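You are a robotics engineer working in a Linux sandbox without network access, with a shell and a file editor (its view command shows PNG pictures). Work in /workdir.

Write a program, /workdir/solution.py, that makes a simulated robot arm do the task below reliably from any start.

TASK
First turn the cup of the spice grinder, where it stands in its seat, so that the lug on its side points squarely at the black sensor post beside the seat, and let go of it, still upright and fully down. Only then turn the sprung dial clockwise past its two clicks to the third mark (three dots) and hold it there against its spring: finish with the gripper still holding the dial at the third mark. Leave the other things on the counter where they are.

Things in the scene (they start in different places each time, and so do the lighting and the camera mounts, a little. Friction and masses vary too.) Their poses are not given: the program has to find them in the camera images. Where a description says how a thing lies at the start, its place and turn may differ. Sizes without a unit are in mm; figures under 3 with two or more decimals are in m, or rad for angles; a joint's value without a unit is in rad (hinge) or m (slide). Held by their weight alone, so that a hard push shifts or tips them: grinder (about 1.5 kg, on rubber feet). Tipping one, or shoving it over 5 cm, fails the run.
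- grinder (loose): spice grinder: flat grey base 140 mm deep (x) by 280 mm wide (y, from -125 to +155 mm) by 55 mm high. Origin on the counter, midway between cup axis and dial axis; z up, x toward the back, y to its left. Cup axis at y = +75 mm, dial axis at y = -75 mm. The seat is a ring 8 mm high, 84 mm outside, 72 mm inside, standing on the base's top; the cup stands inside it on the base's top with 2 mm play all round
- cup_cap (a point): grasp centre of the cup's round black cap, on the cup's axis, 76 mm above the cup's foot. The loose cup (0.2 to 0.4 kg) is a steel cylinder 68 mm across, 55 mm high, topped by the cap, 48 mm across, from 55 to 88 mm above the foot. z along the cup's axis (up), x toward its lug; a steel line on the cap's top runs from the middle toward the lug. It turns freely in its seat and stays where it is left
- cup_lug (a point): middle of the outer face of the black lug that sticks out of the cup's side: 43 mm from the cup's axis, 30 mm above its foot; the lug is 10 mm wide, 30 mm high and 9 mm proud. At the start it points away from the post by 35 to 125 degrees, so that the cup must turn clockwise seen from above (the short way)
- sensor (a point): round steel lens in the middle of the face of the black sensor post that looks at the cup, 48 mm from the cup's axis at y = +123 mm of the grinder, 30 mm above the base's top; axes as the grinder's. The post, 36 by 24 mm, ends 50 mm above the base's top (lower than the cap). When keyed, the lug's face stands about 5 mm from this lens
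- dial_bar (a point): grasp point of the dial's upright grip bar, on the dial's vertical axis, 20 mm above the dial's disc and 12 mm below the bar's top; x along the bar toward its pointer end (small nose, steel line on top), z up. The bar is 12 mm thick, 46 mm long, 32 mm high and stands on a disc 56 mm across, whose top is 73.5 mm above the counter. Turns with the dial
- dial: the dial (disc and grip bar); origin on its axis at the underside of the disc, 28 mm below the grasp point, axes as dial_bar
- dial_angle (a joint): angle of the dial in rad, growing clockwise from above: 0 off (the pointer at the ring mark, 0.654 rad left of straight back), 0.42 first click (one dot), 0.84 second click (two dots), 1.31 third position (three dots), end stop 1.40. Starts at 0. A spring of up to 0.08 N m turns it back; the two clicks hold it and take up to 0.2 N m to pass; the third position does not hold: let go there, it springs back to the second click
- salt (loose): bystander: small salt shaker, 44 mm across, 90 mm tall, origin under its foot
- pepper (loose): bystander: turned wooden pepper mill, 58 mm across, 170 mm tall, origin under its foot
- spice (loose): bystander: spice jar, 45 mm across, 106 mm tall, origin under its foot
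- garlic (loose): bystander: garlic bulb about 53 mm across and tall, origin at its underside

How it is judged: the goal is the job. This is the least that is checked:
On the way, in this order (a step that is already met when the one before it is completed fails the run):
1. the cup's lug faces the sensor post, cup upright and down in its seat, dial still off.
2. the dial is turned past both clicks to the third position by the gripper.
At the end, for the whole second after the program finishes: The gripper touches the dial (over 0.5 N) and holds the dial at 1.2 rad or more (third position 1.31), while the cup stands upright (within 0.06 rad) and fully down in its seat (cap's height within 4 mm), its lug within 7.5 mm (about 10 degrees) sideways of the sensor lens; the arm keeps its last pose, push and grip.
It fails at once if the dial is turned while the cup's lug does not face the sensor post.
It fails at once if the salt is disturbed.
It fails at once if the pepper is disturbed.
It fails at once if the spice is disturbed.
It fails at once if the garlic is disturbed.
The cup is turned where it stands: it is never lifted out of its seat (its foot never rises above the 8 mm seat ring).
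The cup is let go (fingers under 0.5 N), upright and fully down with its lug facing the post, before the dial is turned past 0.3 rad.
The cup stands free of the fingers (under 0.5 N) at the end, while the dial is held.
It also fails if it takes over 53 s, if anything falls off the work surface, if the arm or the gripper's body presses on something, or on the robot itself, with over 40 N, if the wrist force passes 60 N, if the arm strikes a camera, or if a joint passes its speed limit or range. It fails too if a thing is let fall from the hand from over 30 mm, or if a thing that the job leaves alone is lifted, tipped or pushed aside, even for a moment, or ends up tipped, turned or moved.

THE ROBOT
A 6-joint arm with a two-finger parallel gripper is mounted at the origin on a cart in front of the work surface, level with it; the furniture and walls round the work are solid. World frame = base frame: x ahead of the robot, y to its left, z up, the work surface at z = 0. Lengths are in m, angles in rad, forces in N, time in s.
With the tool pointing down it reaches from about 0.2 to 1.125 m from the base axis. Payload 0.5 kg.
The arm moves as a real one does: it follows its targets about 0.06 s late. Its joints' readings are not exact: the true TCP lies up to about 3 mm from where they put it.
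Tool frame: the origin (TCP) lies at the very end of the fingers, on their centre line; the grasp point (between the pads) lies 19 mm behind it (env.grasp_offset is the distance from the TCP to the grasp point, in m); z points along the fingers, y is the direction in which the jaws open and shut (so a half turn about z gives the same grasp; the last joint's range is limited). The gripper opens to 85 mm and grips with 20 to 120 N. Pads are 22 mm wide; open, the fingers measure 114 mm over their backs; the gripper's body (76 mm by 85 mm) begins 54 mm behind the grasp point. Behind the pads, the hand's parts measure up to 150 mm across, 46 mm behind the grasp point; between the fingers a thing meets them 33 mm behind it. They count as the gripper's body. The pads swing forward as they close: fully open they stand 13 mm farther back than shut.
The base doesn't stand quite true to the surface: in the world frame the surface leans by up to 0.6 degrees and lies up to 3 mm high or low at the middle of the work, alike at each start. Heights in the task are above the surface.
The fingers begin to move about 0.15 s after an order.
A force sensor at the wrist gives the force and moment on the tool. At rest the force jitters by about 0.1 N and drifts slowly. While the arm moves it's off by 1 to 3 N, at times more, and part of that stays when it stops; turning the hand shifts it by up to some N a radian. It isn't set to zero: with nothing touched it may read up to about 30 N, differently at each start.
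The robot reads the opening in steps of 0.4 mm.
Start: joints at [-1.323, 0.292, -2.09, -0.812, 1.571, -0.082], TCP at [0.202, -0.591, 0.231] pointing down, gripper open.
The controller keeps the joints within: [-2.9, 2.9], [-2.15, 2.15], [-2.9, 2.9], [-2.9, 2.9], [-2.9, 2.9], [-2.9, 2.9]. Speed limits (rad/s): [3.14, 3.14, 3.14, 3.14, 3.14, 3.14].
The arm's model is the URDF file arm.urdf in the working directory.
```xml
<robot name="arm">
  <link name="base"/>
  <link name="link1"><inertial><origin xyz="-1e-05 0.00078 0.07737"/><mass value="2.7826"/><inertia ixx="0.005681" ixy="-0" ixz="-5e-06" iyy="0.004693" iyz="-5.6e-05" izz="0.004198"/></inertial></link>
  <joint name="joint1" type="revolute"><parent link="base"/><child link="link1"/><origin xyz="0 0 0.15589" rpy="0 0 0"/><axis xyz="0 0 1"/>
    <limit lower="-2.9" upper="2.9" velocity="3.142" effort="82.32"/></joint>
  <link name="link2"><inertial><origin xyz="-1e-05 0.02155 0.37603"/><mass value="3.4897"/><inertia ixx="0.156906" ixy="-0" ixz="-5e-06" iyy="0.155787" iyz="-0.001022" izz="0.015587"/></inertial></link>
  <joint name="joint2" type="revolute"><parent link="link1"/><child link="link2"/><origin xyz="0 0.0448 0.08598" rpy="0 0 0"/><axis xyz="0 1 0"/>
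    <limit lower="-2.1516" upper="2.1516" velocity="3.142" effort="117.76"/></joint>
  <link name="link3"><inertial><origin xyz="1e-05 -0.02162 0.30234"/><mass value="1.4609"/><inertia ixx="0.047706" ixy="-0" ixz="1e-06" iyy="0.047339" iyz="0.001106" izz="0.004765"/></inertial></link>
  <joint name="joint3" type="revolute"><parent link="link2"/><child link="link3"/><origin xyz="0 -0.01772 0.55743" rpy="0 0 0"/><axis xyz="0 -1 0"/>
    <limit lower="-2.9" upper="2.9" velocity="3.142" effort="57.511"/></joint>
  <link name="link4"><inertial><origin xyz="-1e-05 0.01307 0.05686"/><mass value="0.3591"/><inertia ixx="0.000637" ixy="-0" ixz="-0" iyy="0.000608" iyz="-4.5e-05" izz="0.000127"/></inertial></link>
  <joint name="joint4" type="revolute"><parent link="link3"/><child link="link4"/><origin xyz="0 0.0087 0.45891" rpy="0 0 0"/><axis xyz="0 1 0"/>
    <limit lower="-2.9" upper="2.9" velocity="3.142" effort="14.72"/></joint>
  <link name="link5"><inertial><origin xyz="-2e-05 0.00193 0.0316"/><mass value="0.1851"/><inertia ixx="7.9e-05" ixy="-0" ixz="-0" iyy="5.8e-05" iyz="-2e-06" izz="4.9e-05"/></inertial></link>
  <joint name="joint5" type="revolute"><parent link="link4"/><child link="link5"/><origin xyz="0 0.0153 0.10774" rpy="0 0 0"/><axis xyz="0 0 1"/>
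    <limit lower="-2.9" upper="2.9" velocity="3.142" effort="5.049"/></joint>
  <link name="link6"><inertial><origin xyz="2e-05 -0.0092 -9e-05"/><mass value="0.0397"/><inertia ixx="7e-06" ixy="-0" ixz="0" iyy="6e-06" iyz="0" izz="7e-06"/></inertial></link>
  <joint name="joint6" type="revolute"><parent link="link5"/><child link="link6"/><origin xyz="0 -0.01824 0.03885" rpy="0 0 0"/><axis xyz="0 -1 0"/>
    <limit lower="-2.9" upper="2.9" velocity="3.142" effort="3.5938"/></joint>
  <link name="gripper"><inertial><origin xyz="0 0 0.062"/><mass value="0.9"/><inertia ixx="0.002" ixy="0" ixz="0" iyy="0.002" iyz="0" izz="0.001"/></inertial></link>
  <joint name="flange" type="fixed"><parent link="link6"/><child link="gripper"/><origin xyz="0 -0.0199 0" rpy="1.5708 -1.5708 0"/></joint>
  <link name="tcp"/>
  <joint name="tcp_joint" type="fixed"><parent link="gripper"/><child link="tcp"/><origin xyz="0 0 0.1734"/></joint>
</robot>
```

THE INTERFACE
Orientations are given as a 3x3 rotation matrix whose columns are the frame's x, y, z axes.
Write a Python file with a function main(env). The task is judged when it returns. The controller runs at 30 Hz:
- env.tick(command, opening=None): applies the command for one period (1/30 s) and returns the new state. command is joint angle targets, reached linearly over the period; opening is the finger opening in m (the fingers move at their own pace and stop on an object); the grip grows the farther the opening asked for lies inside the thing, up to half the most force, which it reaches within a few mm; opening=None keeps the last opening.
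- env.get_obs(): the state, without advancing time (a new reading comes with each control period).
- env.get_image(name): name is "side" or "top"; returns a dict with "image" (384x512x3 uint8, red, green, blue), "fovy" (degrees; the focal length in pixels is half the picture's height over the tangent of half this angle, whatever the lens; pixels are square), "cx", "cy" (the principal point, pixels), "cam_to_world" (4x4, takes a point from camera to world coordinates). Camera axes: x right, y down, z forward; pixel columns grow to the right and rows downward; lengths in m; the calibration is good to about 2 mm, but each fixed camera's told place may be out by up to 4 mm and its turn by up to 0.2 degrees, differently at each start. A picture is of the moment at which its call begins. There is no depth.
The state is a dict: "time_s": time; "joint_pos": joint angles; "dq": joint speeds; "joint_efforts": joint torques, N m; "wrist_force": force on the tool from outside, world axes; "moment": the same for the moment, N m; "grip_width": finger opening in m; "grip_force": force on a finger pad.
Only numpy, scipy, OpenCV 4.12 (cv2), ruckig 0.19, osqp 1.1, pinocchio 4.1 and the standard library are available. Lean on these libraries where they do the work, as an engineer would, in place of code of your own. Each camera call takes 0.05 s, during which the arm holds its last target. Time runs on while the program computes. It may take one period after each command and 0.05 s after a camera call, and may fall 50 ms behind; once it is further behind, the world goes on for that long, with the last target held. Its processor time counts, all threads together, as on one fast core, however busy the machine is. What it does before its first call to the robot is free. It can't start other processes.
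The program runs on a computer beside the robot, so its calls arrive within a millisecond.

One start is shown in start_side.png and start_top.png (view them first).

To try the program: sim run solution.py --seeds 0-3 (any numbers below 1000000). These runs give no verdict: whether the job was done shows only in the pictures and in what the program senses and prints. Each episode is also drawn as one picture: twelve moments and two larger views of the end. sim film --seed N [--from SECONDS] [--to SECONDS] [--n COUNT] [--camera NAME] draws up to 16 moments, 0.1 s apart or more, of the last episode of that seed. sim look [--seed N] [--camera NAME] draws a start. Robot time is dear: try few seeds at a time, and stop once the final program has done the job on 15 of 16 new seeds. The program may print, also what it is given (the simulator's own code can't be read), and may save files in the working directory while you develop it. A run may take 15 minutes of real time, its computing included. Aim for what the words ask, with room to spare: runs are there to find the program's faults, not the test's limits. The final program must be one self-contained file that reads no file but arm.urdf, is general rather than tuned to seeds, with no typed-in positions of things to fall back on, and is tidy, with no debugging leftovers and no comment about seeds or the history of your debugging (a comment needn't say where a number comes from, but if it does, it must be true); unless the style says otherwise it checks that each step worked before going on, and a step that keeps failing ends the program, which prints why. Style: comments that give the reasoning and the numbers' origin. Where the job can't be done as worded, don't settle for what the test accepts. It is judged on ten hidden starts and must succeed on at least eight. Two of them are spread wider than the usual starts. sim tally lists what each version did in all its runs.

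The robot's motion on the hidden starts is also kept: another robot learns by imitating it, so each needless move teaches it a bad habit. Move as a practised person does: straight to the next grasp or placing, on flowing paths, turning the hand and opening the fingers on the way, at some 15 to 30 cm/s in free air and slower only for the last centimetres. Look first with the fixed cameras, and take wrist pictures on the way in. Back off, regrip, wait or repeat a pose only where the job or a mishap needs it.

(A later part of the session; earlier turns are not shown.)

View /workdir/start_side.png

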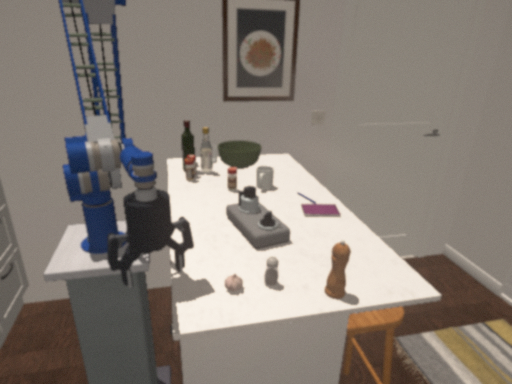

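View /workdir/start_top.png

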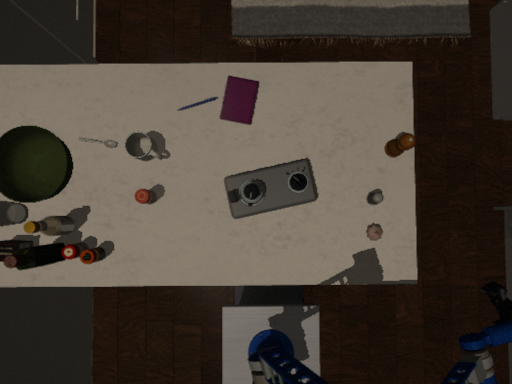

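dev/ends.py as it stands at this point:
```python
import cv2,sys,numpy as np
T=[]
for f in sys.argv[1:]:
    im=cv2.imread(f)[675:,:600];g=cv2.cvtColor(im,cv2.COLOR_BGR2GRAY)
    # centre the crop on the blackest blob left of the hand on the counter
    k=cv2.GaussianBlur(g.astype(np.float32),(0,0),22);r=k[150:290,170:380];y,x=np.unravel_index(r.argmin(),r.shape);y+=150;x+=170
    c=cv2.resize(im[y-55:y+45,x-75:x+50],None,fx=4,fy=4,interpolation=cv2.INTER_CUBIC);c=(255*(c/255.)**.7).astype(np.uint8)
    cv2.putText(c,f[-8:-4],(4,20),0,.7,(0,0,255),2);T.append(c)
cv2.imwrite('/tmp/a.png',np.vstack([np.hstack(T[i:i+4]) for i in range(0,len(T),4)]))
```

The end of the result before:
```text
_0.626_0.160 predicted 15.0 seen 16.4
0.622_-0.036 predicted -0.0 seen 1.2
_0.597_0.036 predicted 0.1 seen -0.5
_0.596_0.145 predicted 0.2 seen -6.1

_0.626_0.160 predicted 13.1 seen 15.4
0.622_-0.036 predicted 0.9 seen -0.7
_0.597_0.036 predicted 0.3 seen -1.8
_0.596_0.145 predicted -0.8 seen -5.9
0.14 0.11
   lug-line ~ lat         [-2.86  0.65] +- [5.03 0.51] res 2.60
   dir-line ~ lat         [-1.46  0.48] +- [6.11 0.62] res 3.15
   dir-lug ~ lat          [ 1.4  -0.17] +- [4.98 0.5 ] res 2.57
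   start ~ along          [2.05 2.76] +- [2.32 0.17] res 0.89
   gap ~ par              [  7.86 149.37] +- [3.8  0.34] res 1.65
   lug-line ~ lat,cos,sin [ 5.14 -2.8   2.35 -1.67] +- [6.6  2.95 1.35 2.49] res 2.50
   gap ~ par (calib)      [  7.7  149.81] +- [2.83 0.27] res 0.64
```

```bash
cd /workdir; sim run solution.py --seeds 2000-2007 | grep -v "drawn\|printed:"
```

```text
seed 2000: ran (12.43 s)
  peaks (forces smoothed over 0.04 s; joint_speed as a share of its limit): {'wrist_N': 7.24, 'joint_speed': 0.38}
    The lug is seen -2.0 degrees from the post.
    Done: the cup is keyed and the dial is held at the third mark.
seed 2001: ran (12.37 s)
  peaks (forces smoothed over 0.04 s; joint_speed as a share of its limit): {'wrist_N': 13.57, 'joint_speed': 0.59}
    The lug is seen -0.4 degrees from the post.
    Done: the cup is keyed and the dial is held at the third mark.
seed 2002: ran (12.27 s)
  peaks (forces smoothed over 0.04 s; joint_speed as a share of its limit): {'wrist_N': 9.33, 'joint_speed': 0.38}
    The lug is seen +1.4 degrees from the post.
    Done: the cup is keyed and the dial is held at the third mark.
seed 2003: ran (12.38 s, 0.08 s of it while the program computed)
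  peaks (forces smoothed over 0.04 s; joint_speed as a share of its limit): {'wrist_N': 9.65, 'joint_speed': 0.38}
    The lug is seen -0.1 degrees from the post.
    Done: the cup is keyed and the dial is held at the third mark.
seed 2004: ran (12.4 s)
  peaks (forces smoothed over 0.04 s; joint_speed as a share of its limit): {'wrist_N': 5.01, 'joint_speed': 0.43}
    The lug is seen +0.5 degrees from the post.
    Done: the cup is keyed and the dial is held at the third mark.
seed 2005: ran (12.87 s)
  peaks (forces smoothed over 0.04 s; joint_speed as a share of its limit): {'wrist_N': 8.08, 'joint_speed': 0.39}
    The lug is seen -1.4 degrees from the post.
    Done: the cup is keyed and the dial is held at the third mark.
seed 2006: ran (12.23 s)
  peaks (forces smoothed over 0.04 s; joint_speed as a share of its limit): {'wrist_N': 14.53, 'joint_speed': 0.41}
    The lug is seen +0.3 degrees from the post.
    Done: the cup is keyed and the dial is held at the third mark.
seed 2007: ran (11.97 s)
  peaks (forces smoothed over 0.04 s; joint_speed as a share of its limit): {'wrist_N': 6.74, 'joint_speed': 0.39}
    The lug is seen -0.6 degrees from the post.
    Done: the cup is keyed and the dial is held at the third mark.
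8 run
```

```bash
cd /workdir; sim run solution.py --seeds 2008-2015 | grep -v "drawn\|printed:"; python dev/ends.py $(ls pics/film_*_20[01]?.png | sort -t_ -k3); python - <<'E'
import cv2,glob,numpy as np
fs=sorted(glob.glob('pics/film_*_20[01]?.png'),key=lambda f:f[-8:])
T=[]
for f in fs:
    im=cv2.imread(f);a=im[0:225,0:300][60:200,90:270];b=im[450:675,900:1200][60:200,90:270]
    T.append(cv2.resize(np.hstack([a,b]),None,fx=1.35,fy=1.35))
cv2.imwrite('/tmp/b.png',np.vstack([np.hstack(T[i:i+4]) for i in range(0,16,4)]))
E
sim tally
```

View /tmp/a.png

View /tmp/b.png

```text
seed 2008: ran (12.93 s)
  peaks (forces smoothed over 0.04 s; joint_speed as a share of its limit): {'wrist_N': 16.49, 'joint_speed': 0.38}
    The lug is seen -1.1 degrees from the post.
    Done: the cup is keyed and the dial is held at the third mark.
seed 2009: ran (12.37 s)
  peaks (forces smoothed over 0.04 s; joint_speed as a share of its limit): {'wrist_N': 9.24, 'joint_speed': 0.38}
    The lug is seen -0.6 degrees from the post.
    Done: the cup is keyed and the dial is held at the third mark.
seed 2010: ran (13.05 s, 0.05 s of it while the program computed)
  peaks (forces smoothed over 0.04 s; joint_speed as a share of its limit): {'wrist_N': 8.83, 'joint_speed': 0.38}
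    The lug is seen -2.4 degrees from the post.
    Done: the cup is keyed and the dial is held at the third mark.
seed 2011: ran (12.7 s)
  peaks (forces smoothed over 0.04 s; joint_speed as a share of its limit): {'wrist_N': 8.42, 'joint_speed': 0.42}
    The lug is seen -0.4 degrees from the post.
    Done: the cup is keyed and the dial is held at the third mark.
seed 2012: ran (11.8 s)
  peaks (forces smoothed over 0.04 s; joint_speed as a share of its limit): {'wrist_N': 11.71, 'joint_speed': 0.53}
    The lug is seen -1.5 degrees from the post.
    Done: the cup is keyed and the dial is held at the third mark.
seed 2013: ran (12.5 s)
  peaks (forces smoothed over 0.04 s; joint_speed as a share of its limit): {'wrist_N': 17.81, 'joint_speed': 0.61}
    The lug is seen -1.9 degrees from the post.
    Done: the cup is keyed and the dial is held at the third mark.
seed 2014: ran (12.87 s)
  peaks (forces smoothed over 0.04 s; joint_speed as a share of its limit): {'wrist_N': 19.06, 'joint_speed': 0.39}
    The lug is seen -3.3 degrees from the post.
    Done: the cup is keyed and the dial is held at the third mark.
seed 2015: ran (12.7 s)
  peaks (forces smoothed over 0.04 s; joint_speed as a share of its limit): {'wrist_N': 19.0, 'joint_speed': 0.51}
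    The lug is seen -1.2 degrees from the post.
    Done: the cup is keyed and the dial is held at the third mark.
8 run
version 1, dev/cap.py: 6 runs, on seeds 0-5; peak wrist force 0 N, highest fall 0 mm, largest shift of a thing to be left alone 0 mm
version 2, dev/exp.py: 2 runs, on seeds 1-2; peak wrist force 18 N, highest fall 0 mm, largest shift of a thing to be left alone 0 mm
version 3, dev/logged.py: 3 runs, on seeds 1-3; peak wrist force 16 N, highest fall 0 mm, largest shift of a thing to be left alone 0 mm
version 4, dev/logged.py: 6 runs, on seeds 20-25; peak wrist force 23 N, highest fall 0 mm, largest shift of a thing to be left alone 1 mm
version 5, dev/fault.py: 2 runs, on seeds 22-23; peak wrist force 21 N, highest fall 0 mm, largest shift of a thing to be left alone 1 mm
version 6, dev/logged.py: 1 runs, on seeds 20; peak wrist force 25 N, highest fall 0 mm, largest shift of a thing to be left alone 0 mm
version 7, solution.py: 8 runs, on seeds 1000-1007; peak wrist force 27 N, highest fall 0 mm, largest shift of a thing to be left alone 1 mm
version 8, dev/logged.py: 1 runs, on seeds 1005; peak wrist force 17 N, highest fall 0 mm, largest shift of a thing to be left alone 0 mm
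version 9, solution.py as it stands: 16 runs, on seeds 2000-2015; peak wrist force 19 N, highest fall 0 mm, largest shift of a thing to be left alone 1 mm
```

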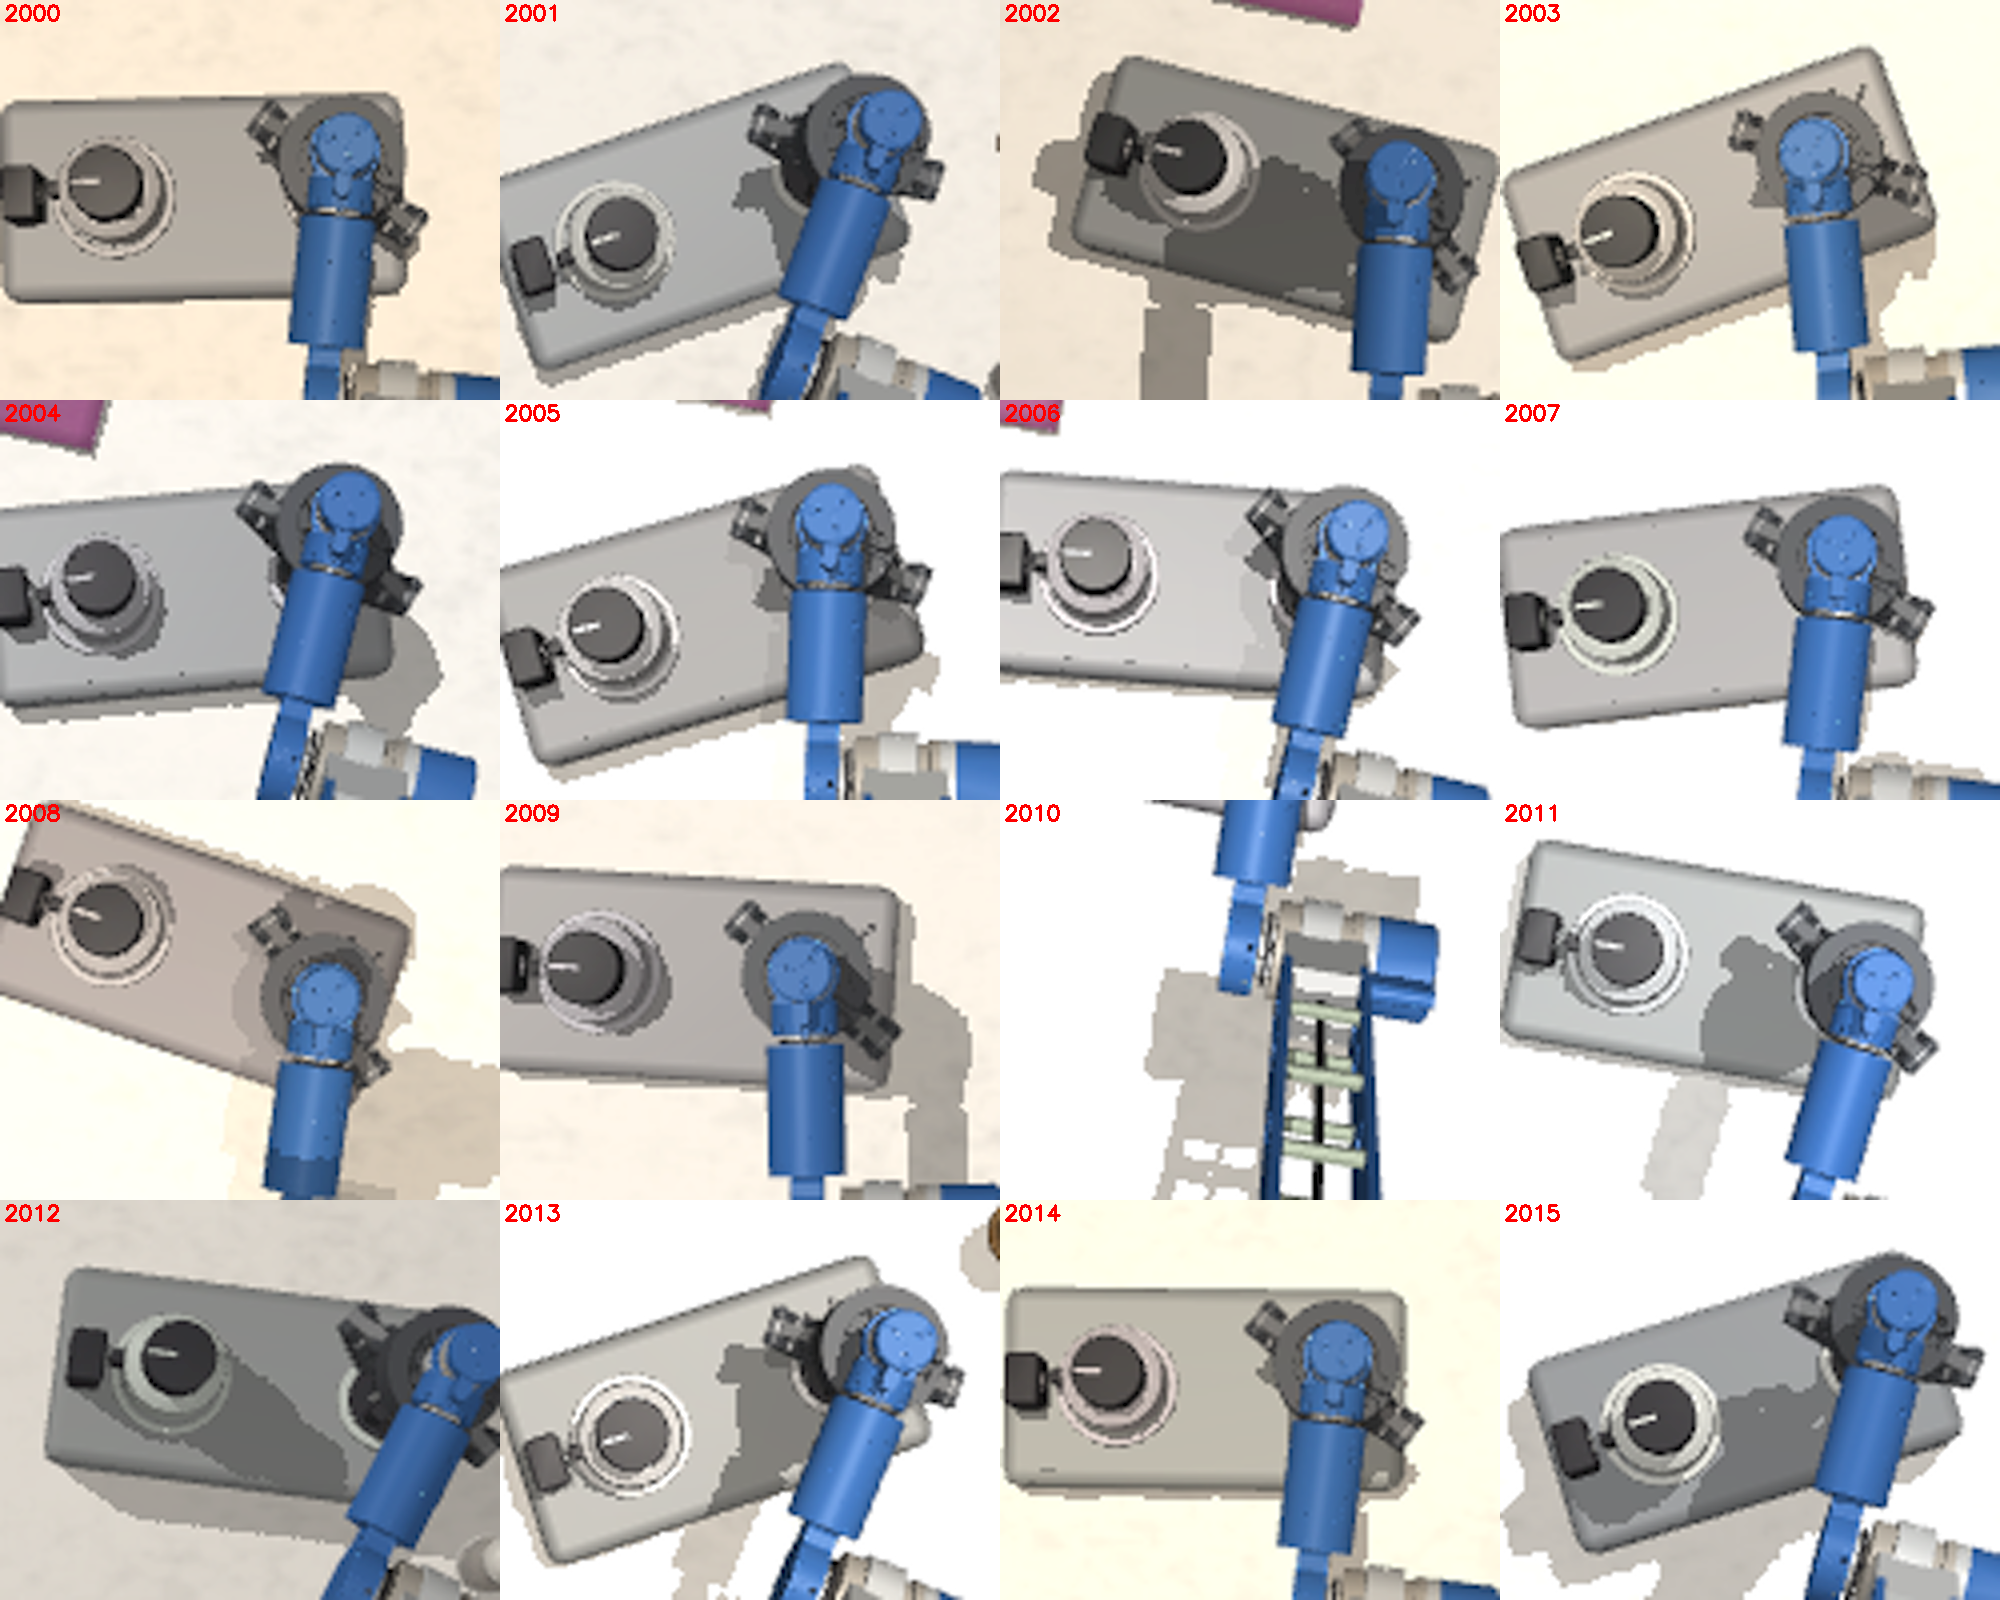

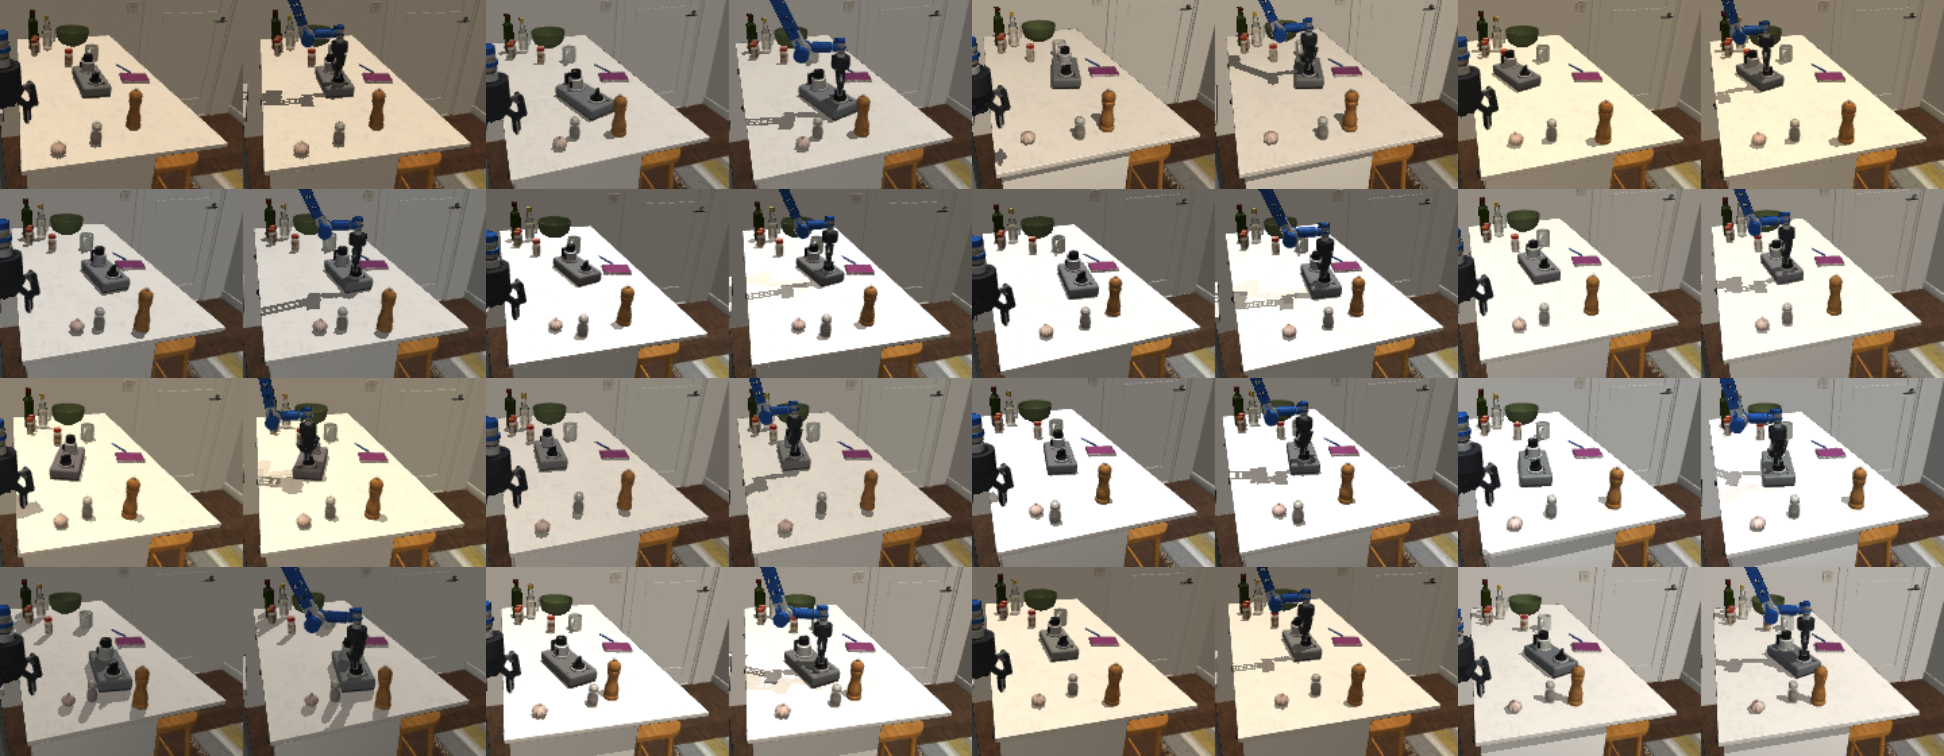

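```bash
cd /workdir; python -c "
import cv2,glob
im=cv2.imread(glob.glob('pics/film_*_2010.png')[0])[675:,:600][130:300,160:380];cv2.imwrite('/tmp/a.png',cv2.resize(im,None,fx=4,fy=4,interpolation=cv2.INTER_CUBIC))"; grep -n -i "seed\|debug\|pickle\|open(" solution.py; sed -n '/^class Job/,$p' solution.py; rm -rf __pycache__
```

View /tmp/a.png

```text
class Job:
    def __init__(self, env):
        self.env = env
        self.arm = Arm(env)
        self.cup, self.dial, lug = self.survey()  # both axes as the camera sees them
        self.post_yaw = np.arctan2(*(self.cup - self.dial)[::-1])
        self.lug_error = wrap(lug - self.post_yaw)
        self.shift = np.zeros(2)  # from the camera's coordinates to the arm's, learnt by touch
        self.cruise_height = TRAVEL_HEIGHT

        # The pads lie along the bar. Of the grasps half a turn apart, take the one that keeps the
        # dial's turn nearest the middle of the wrist's range.
        bar_yaw = self.post_yaw - np.pi / 2 + DIAL_OFF
        midway = self.arm.wrist_angle(self.dial, bar_yaw - THIRD_MARK / 2)
        self.bar_yaw = bar_yaw + np.pi * round(midway / np.pi)

    def look(self):
        return TopView(self.env.get_image("top"))

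    def survey(self):
        for _ in range(ATTEMPTS):
            view = self.look()
            axes = find_grinder(view)
            lug = None if axes is None else lug_yaw(view, axes[0])
            if lug is not None:
                return *axes, lug
        raise Failure("the top camera does not show the grinder's cup and dial")

    def go_to(self, grasp, xy, yaw):
        """Bring the open fingers round a thing; if one lands on it, come again opened wider."""
        for attempt in range(ATTEMPTS):
            opening = min(grasp.opening + 0.015 * attempt, 0.085)
            arrived = self.arm.reach(xy + self.shift, yaw, grasp, self.cruise_height, opening)
            self.cruise_height = HOP_HEIGHT
            if arrived:
                return
            print(f"A finger landed on the {grasp.name}.")
        raise Failure(f"the fingers do not get round the {grasp.name}")

    def grip(self, grasp, xy, yaw):
        """Close on the thing that the fingers stand round, with a fresh approach if that fails."""
        for attempt in range(ATTEMPTS):
            if attempt:
                print(f"No proper grip on the {grasp.name}; taking it again.")
                self.arm.release(grasp)
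                self.go_to(grasp, xy, yaw)
            self.shift = self.shift + self.arm.close(grasp)
            if self.arm.holds(grasp):
                return
        raise Failure(f"no proper grip on the {grasp.name}")

    def turn_cup(self):
        # With the jaws along the dial's bar, the touch on the cap measures the camera's error in
        # just the direction that closing on the bar cannot. The wrist's range comes first.
        yaw = self.bar_yaw + np.pi / 2
        midway = self.arm.wrist_angle(self.cup, yaw - self.lug_error / 2)
        room = WRIST_RANGE - abs(self.lug_error) / 2
        yaw += midway - np.clip(midway, -room, room)
        self.go_to(CAP, self.cup, yaw)
        self.grip(CAP, self.cup, yaw)
        before = self.arm.measured_position()
        self.arm.turn(-self.lug_error)
        if not self.arm.holds(CAP):
            raise Failure("the cap slipped out of the fingers")
        # The hand swung round the cup's axis, so its travel tells how far along the pads that axis
        # lay. The added 0.1 keeps a small turn, which tells little, from counting for much.
        chord = heading(yaw) - heading(self.arm.yaw)
        travel = (self.arm.measured_position() - before)[:2]
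        self.shift = self.shift + heading(yaw) * (travel @ chord) / (chord @ chord + 0.1)
        self.arm.release(CAP)

    def cup_is_keyed(self):
        """Look at the cup. With the hand at the dial it is in view, so this costs no extra move."""
        view = self.look()
        cup = fit_cap(view, self.cup)
        lug = lug_yaw(view, cup)
        if lug is None:
            print("The cap is hidden; relying on the wrist's turn, during which the grip held.")
            return True
        self.cup, self.lug_error = cup, wrap(lug - self.post_yaw)
        print(f"The lug is seen {np.degrees(self.lug_error):+.1f} degrees from the post.")
        return abs(self.lug_error) < LUG_TOLERANCE

    def turn_dial(self):
        """Turn to the third mark; the last orders stay in force, which holds the dial there."""
        self.grip(BAR, self.dial, self.bar_yaw)
        twists = self.arm.turn(-THIRD_MARK)
        if not self.arm.holds(BAR):
            raise Failure("the dial's bar slipped in the fingers")
        # The twist goes over a hump before each click: 0.045 N m or more in trials, noise 0.004.
        humps, _ = signal.find_peaks(twists, prominence=0.025)
        if len(humps) < 2:
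            raise Failure("the wrist has turned to the third mark, but the two clicks were not felt")

    def run(self):
        for _ in range(ATTEMPTS):
            self.turn_cup()
            self.go_to(BAR, self.dial, self.bar_yaw)
            if self.cup_is_keyed():
                break
        else:
            raise Failure("the lug does not come to face the post, so the dial is left off")
        self.turn_dial()


def main(env):
    try:
        Job(env).run()
        print("Done: the cup is keyed and the dial is held at the third mark.")
    except Failure as reason:
        print(f"Stopped: {reason}.")
```

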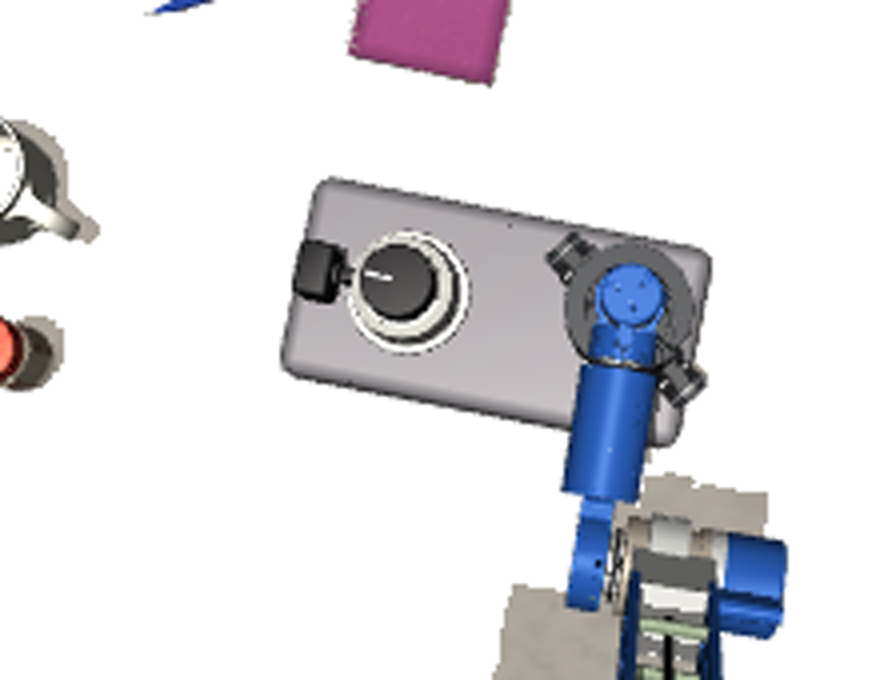

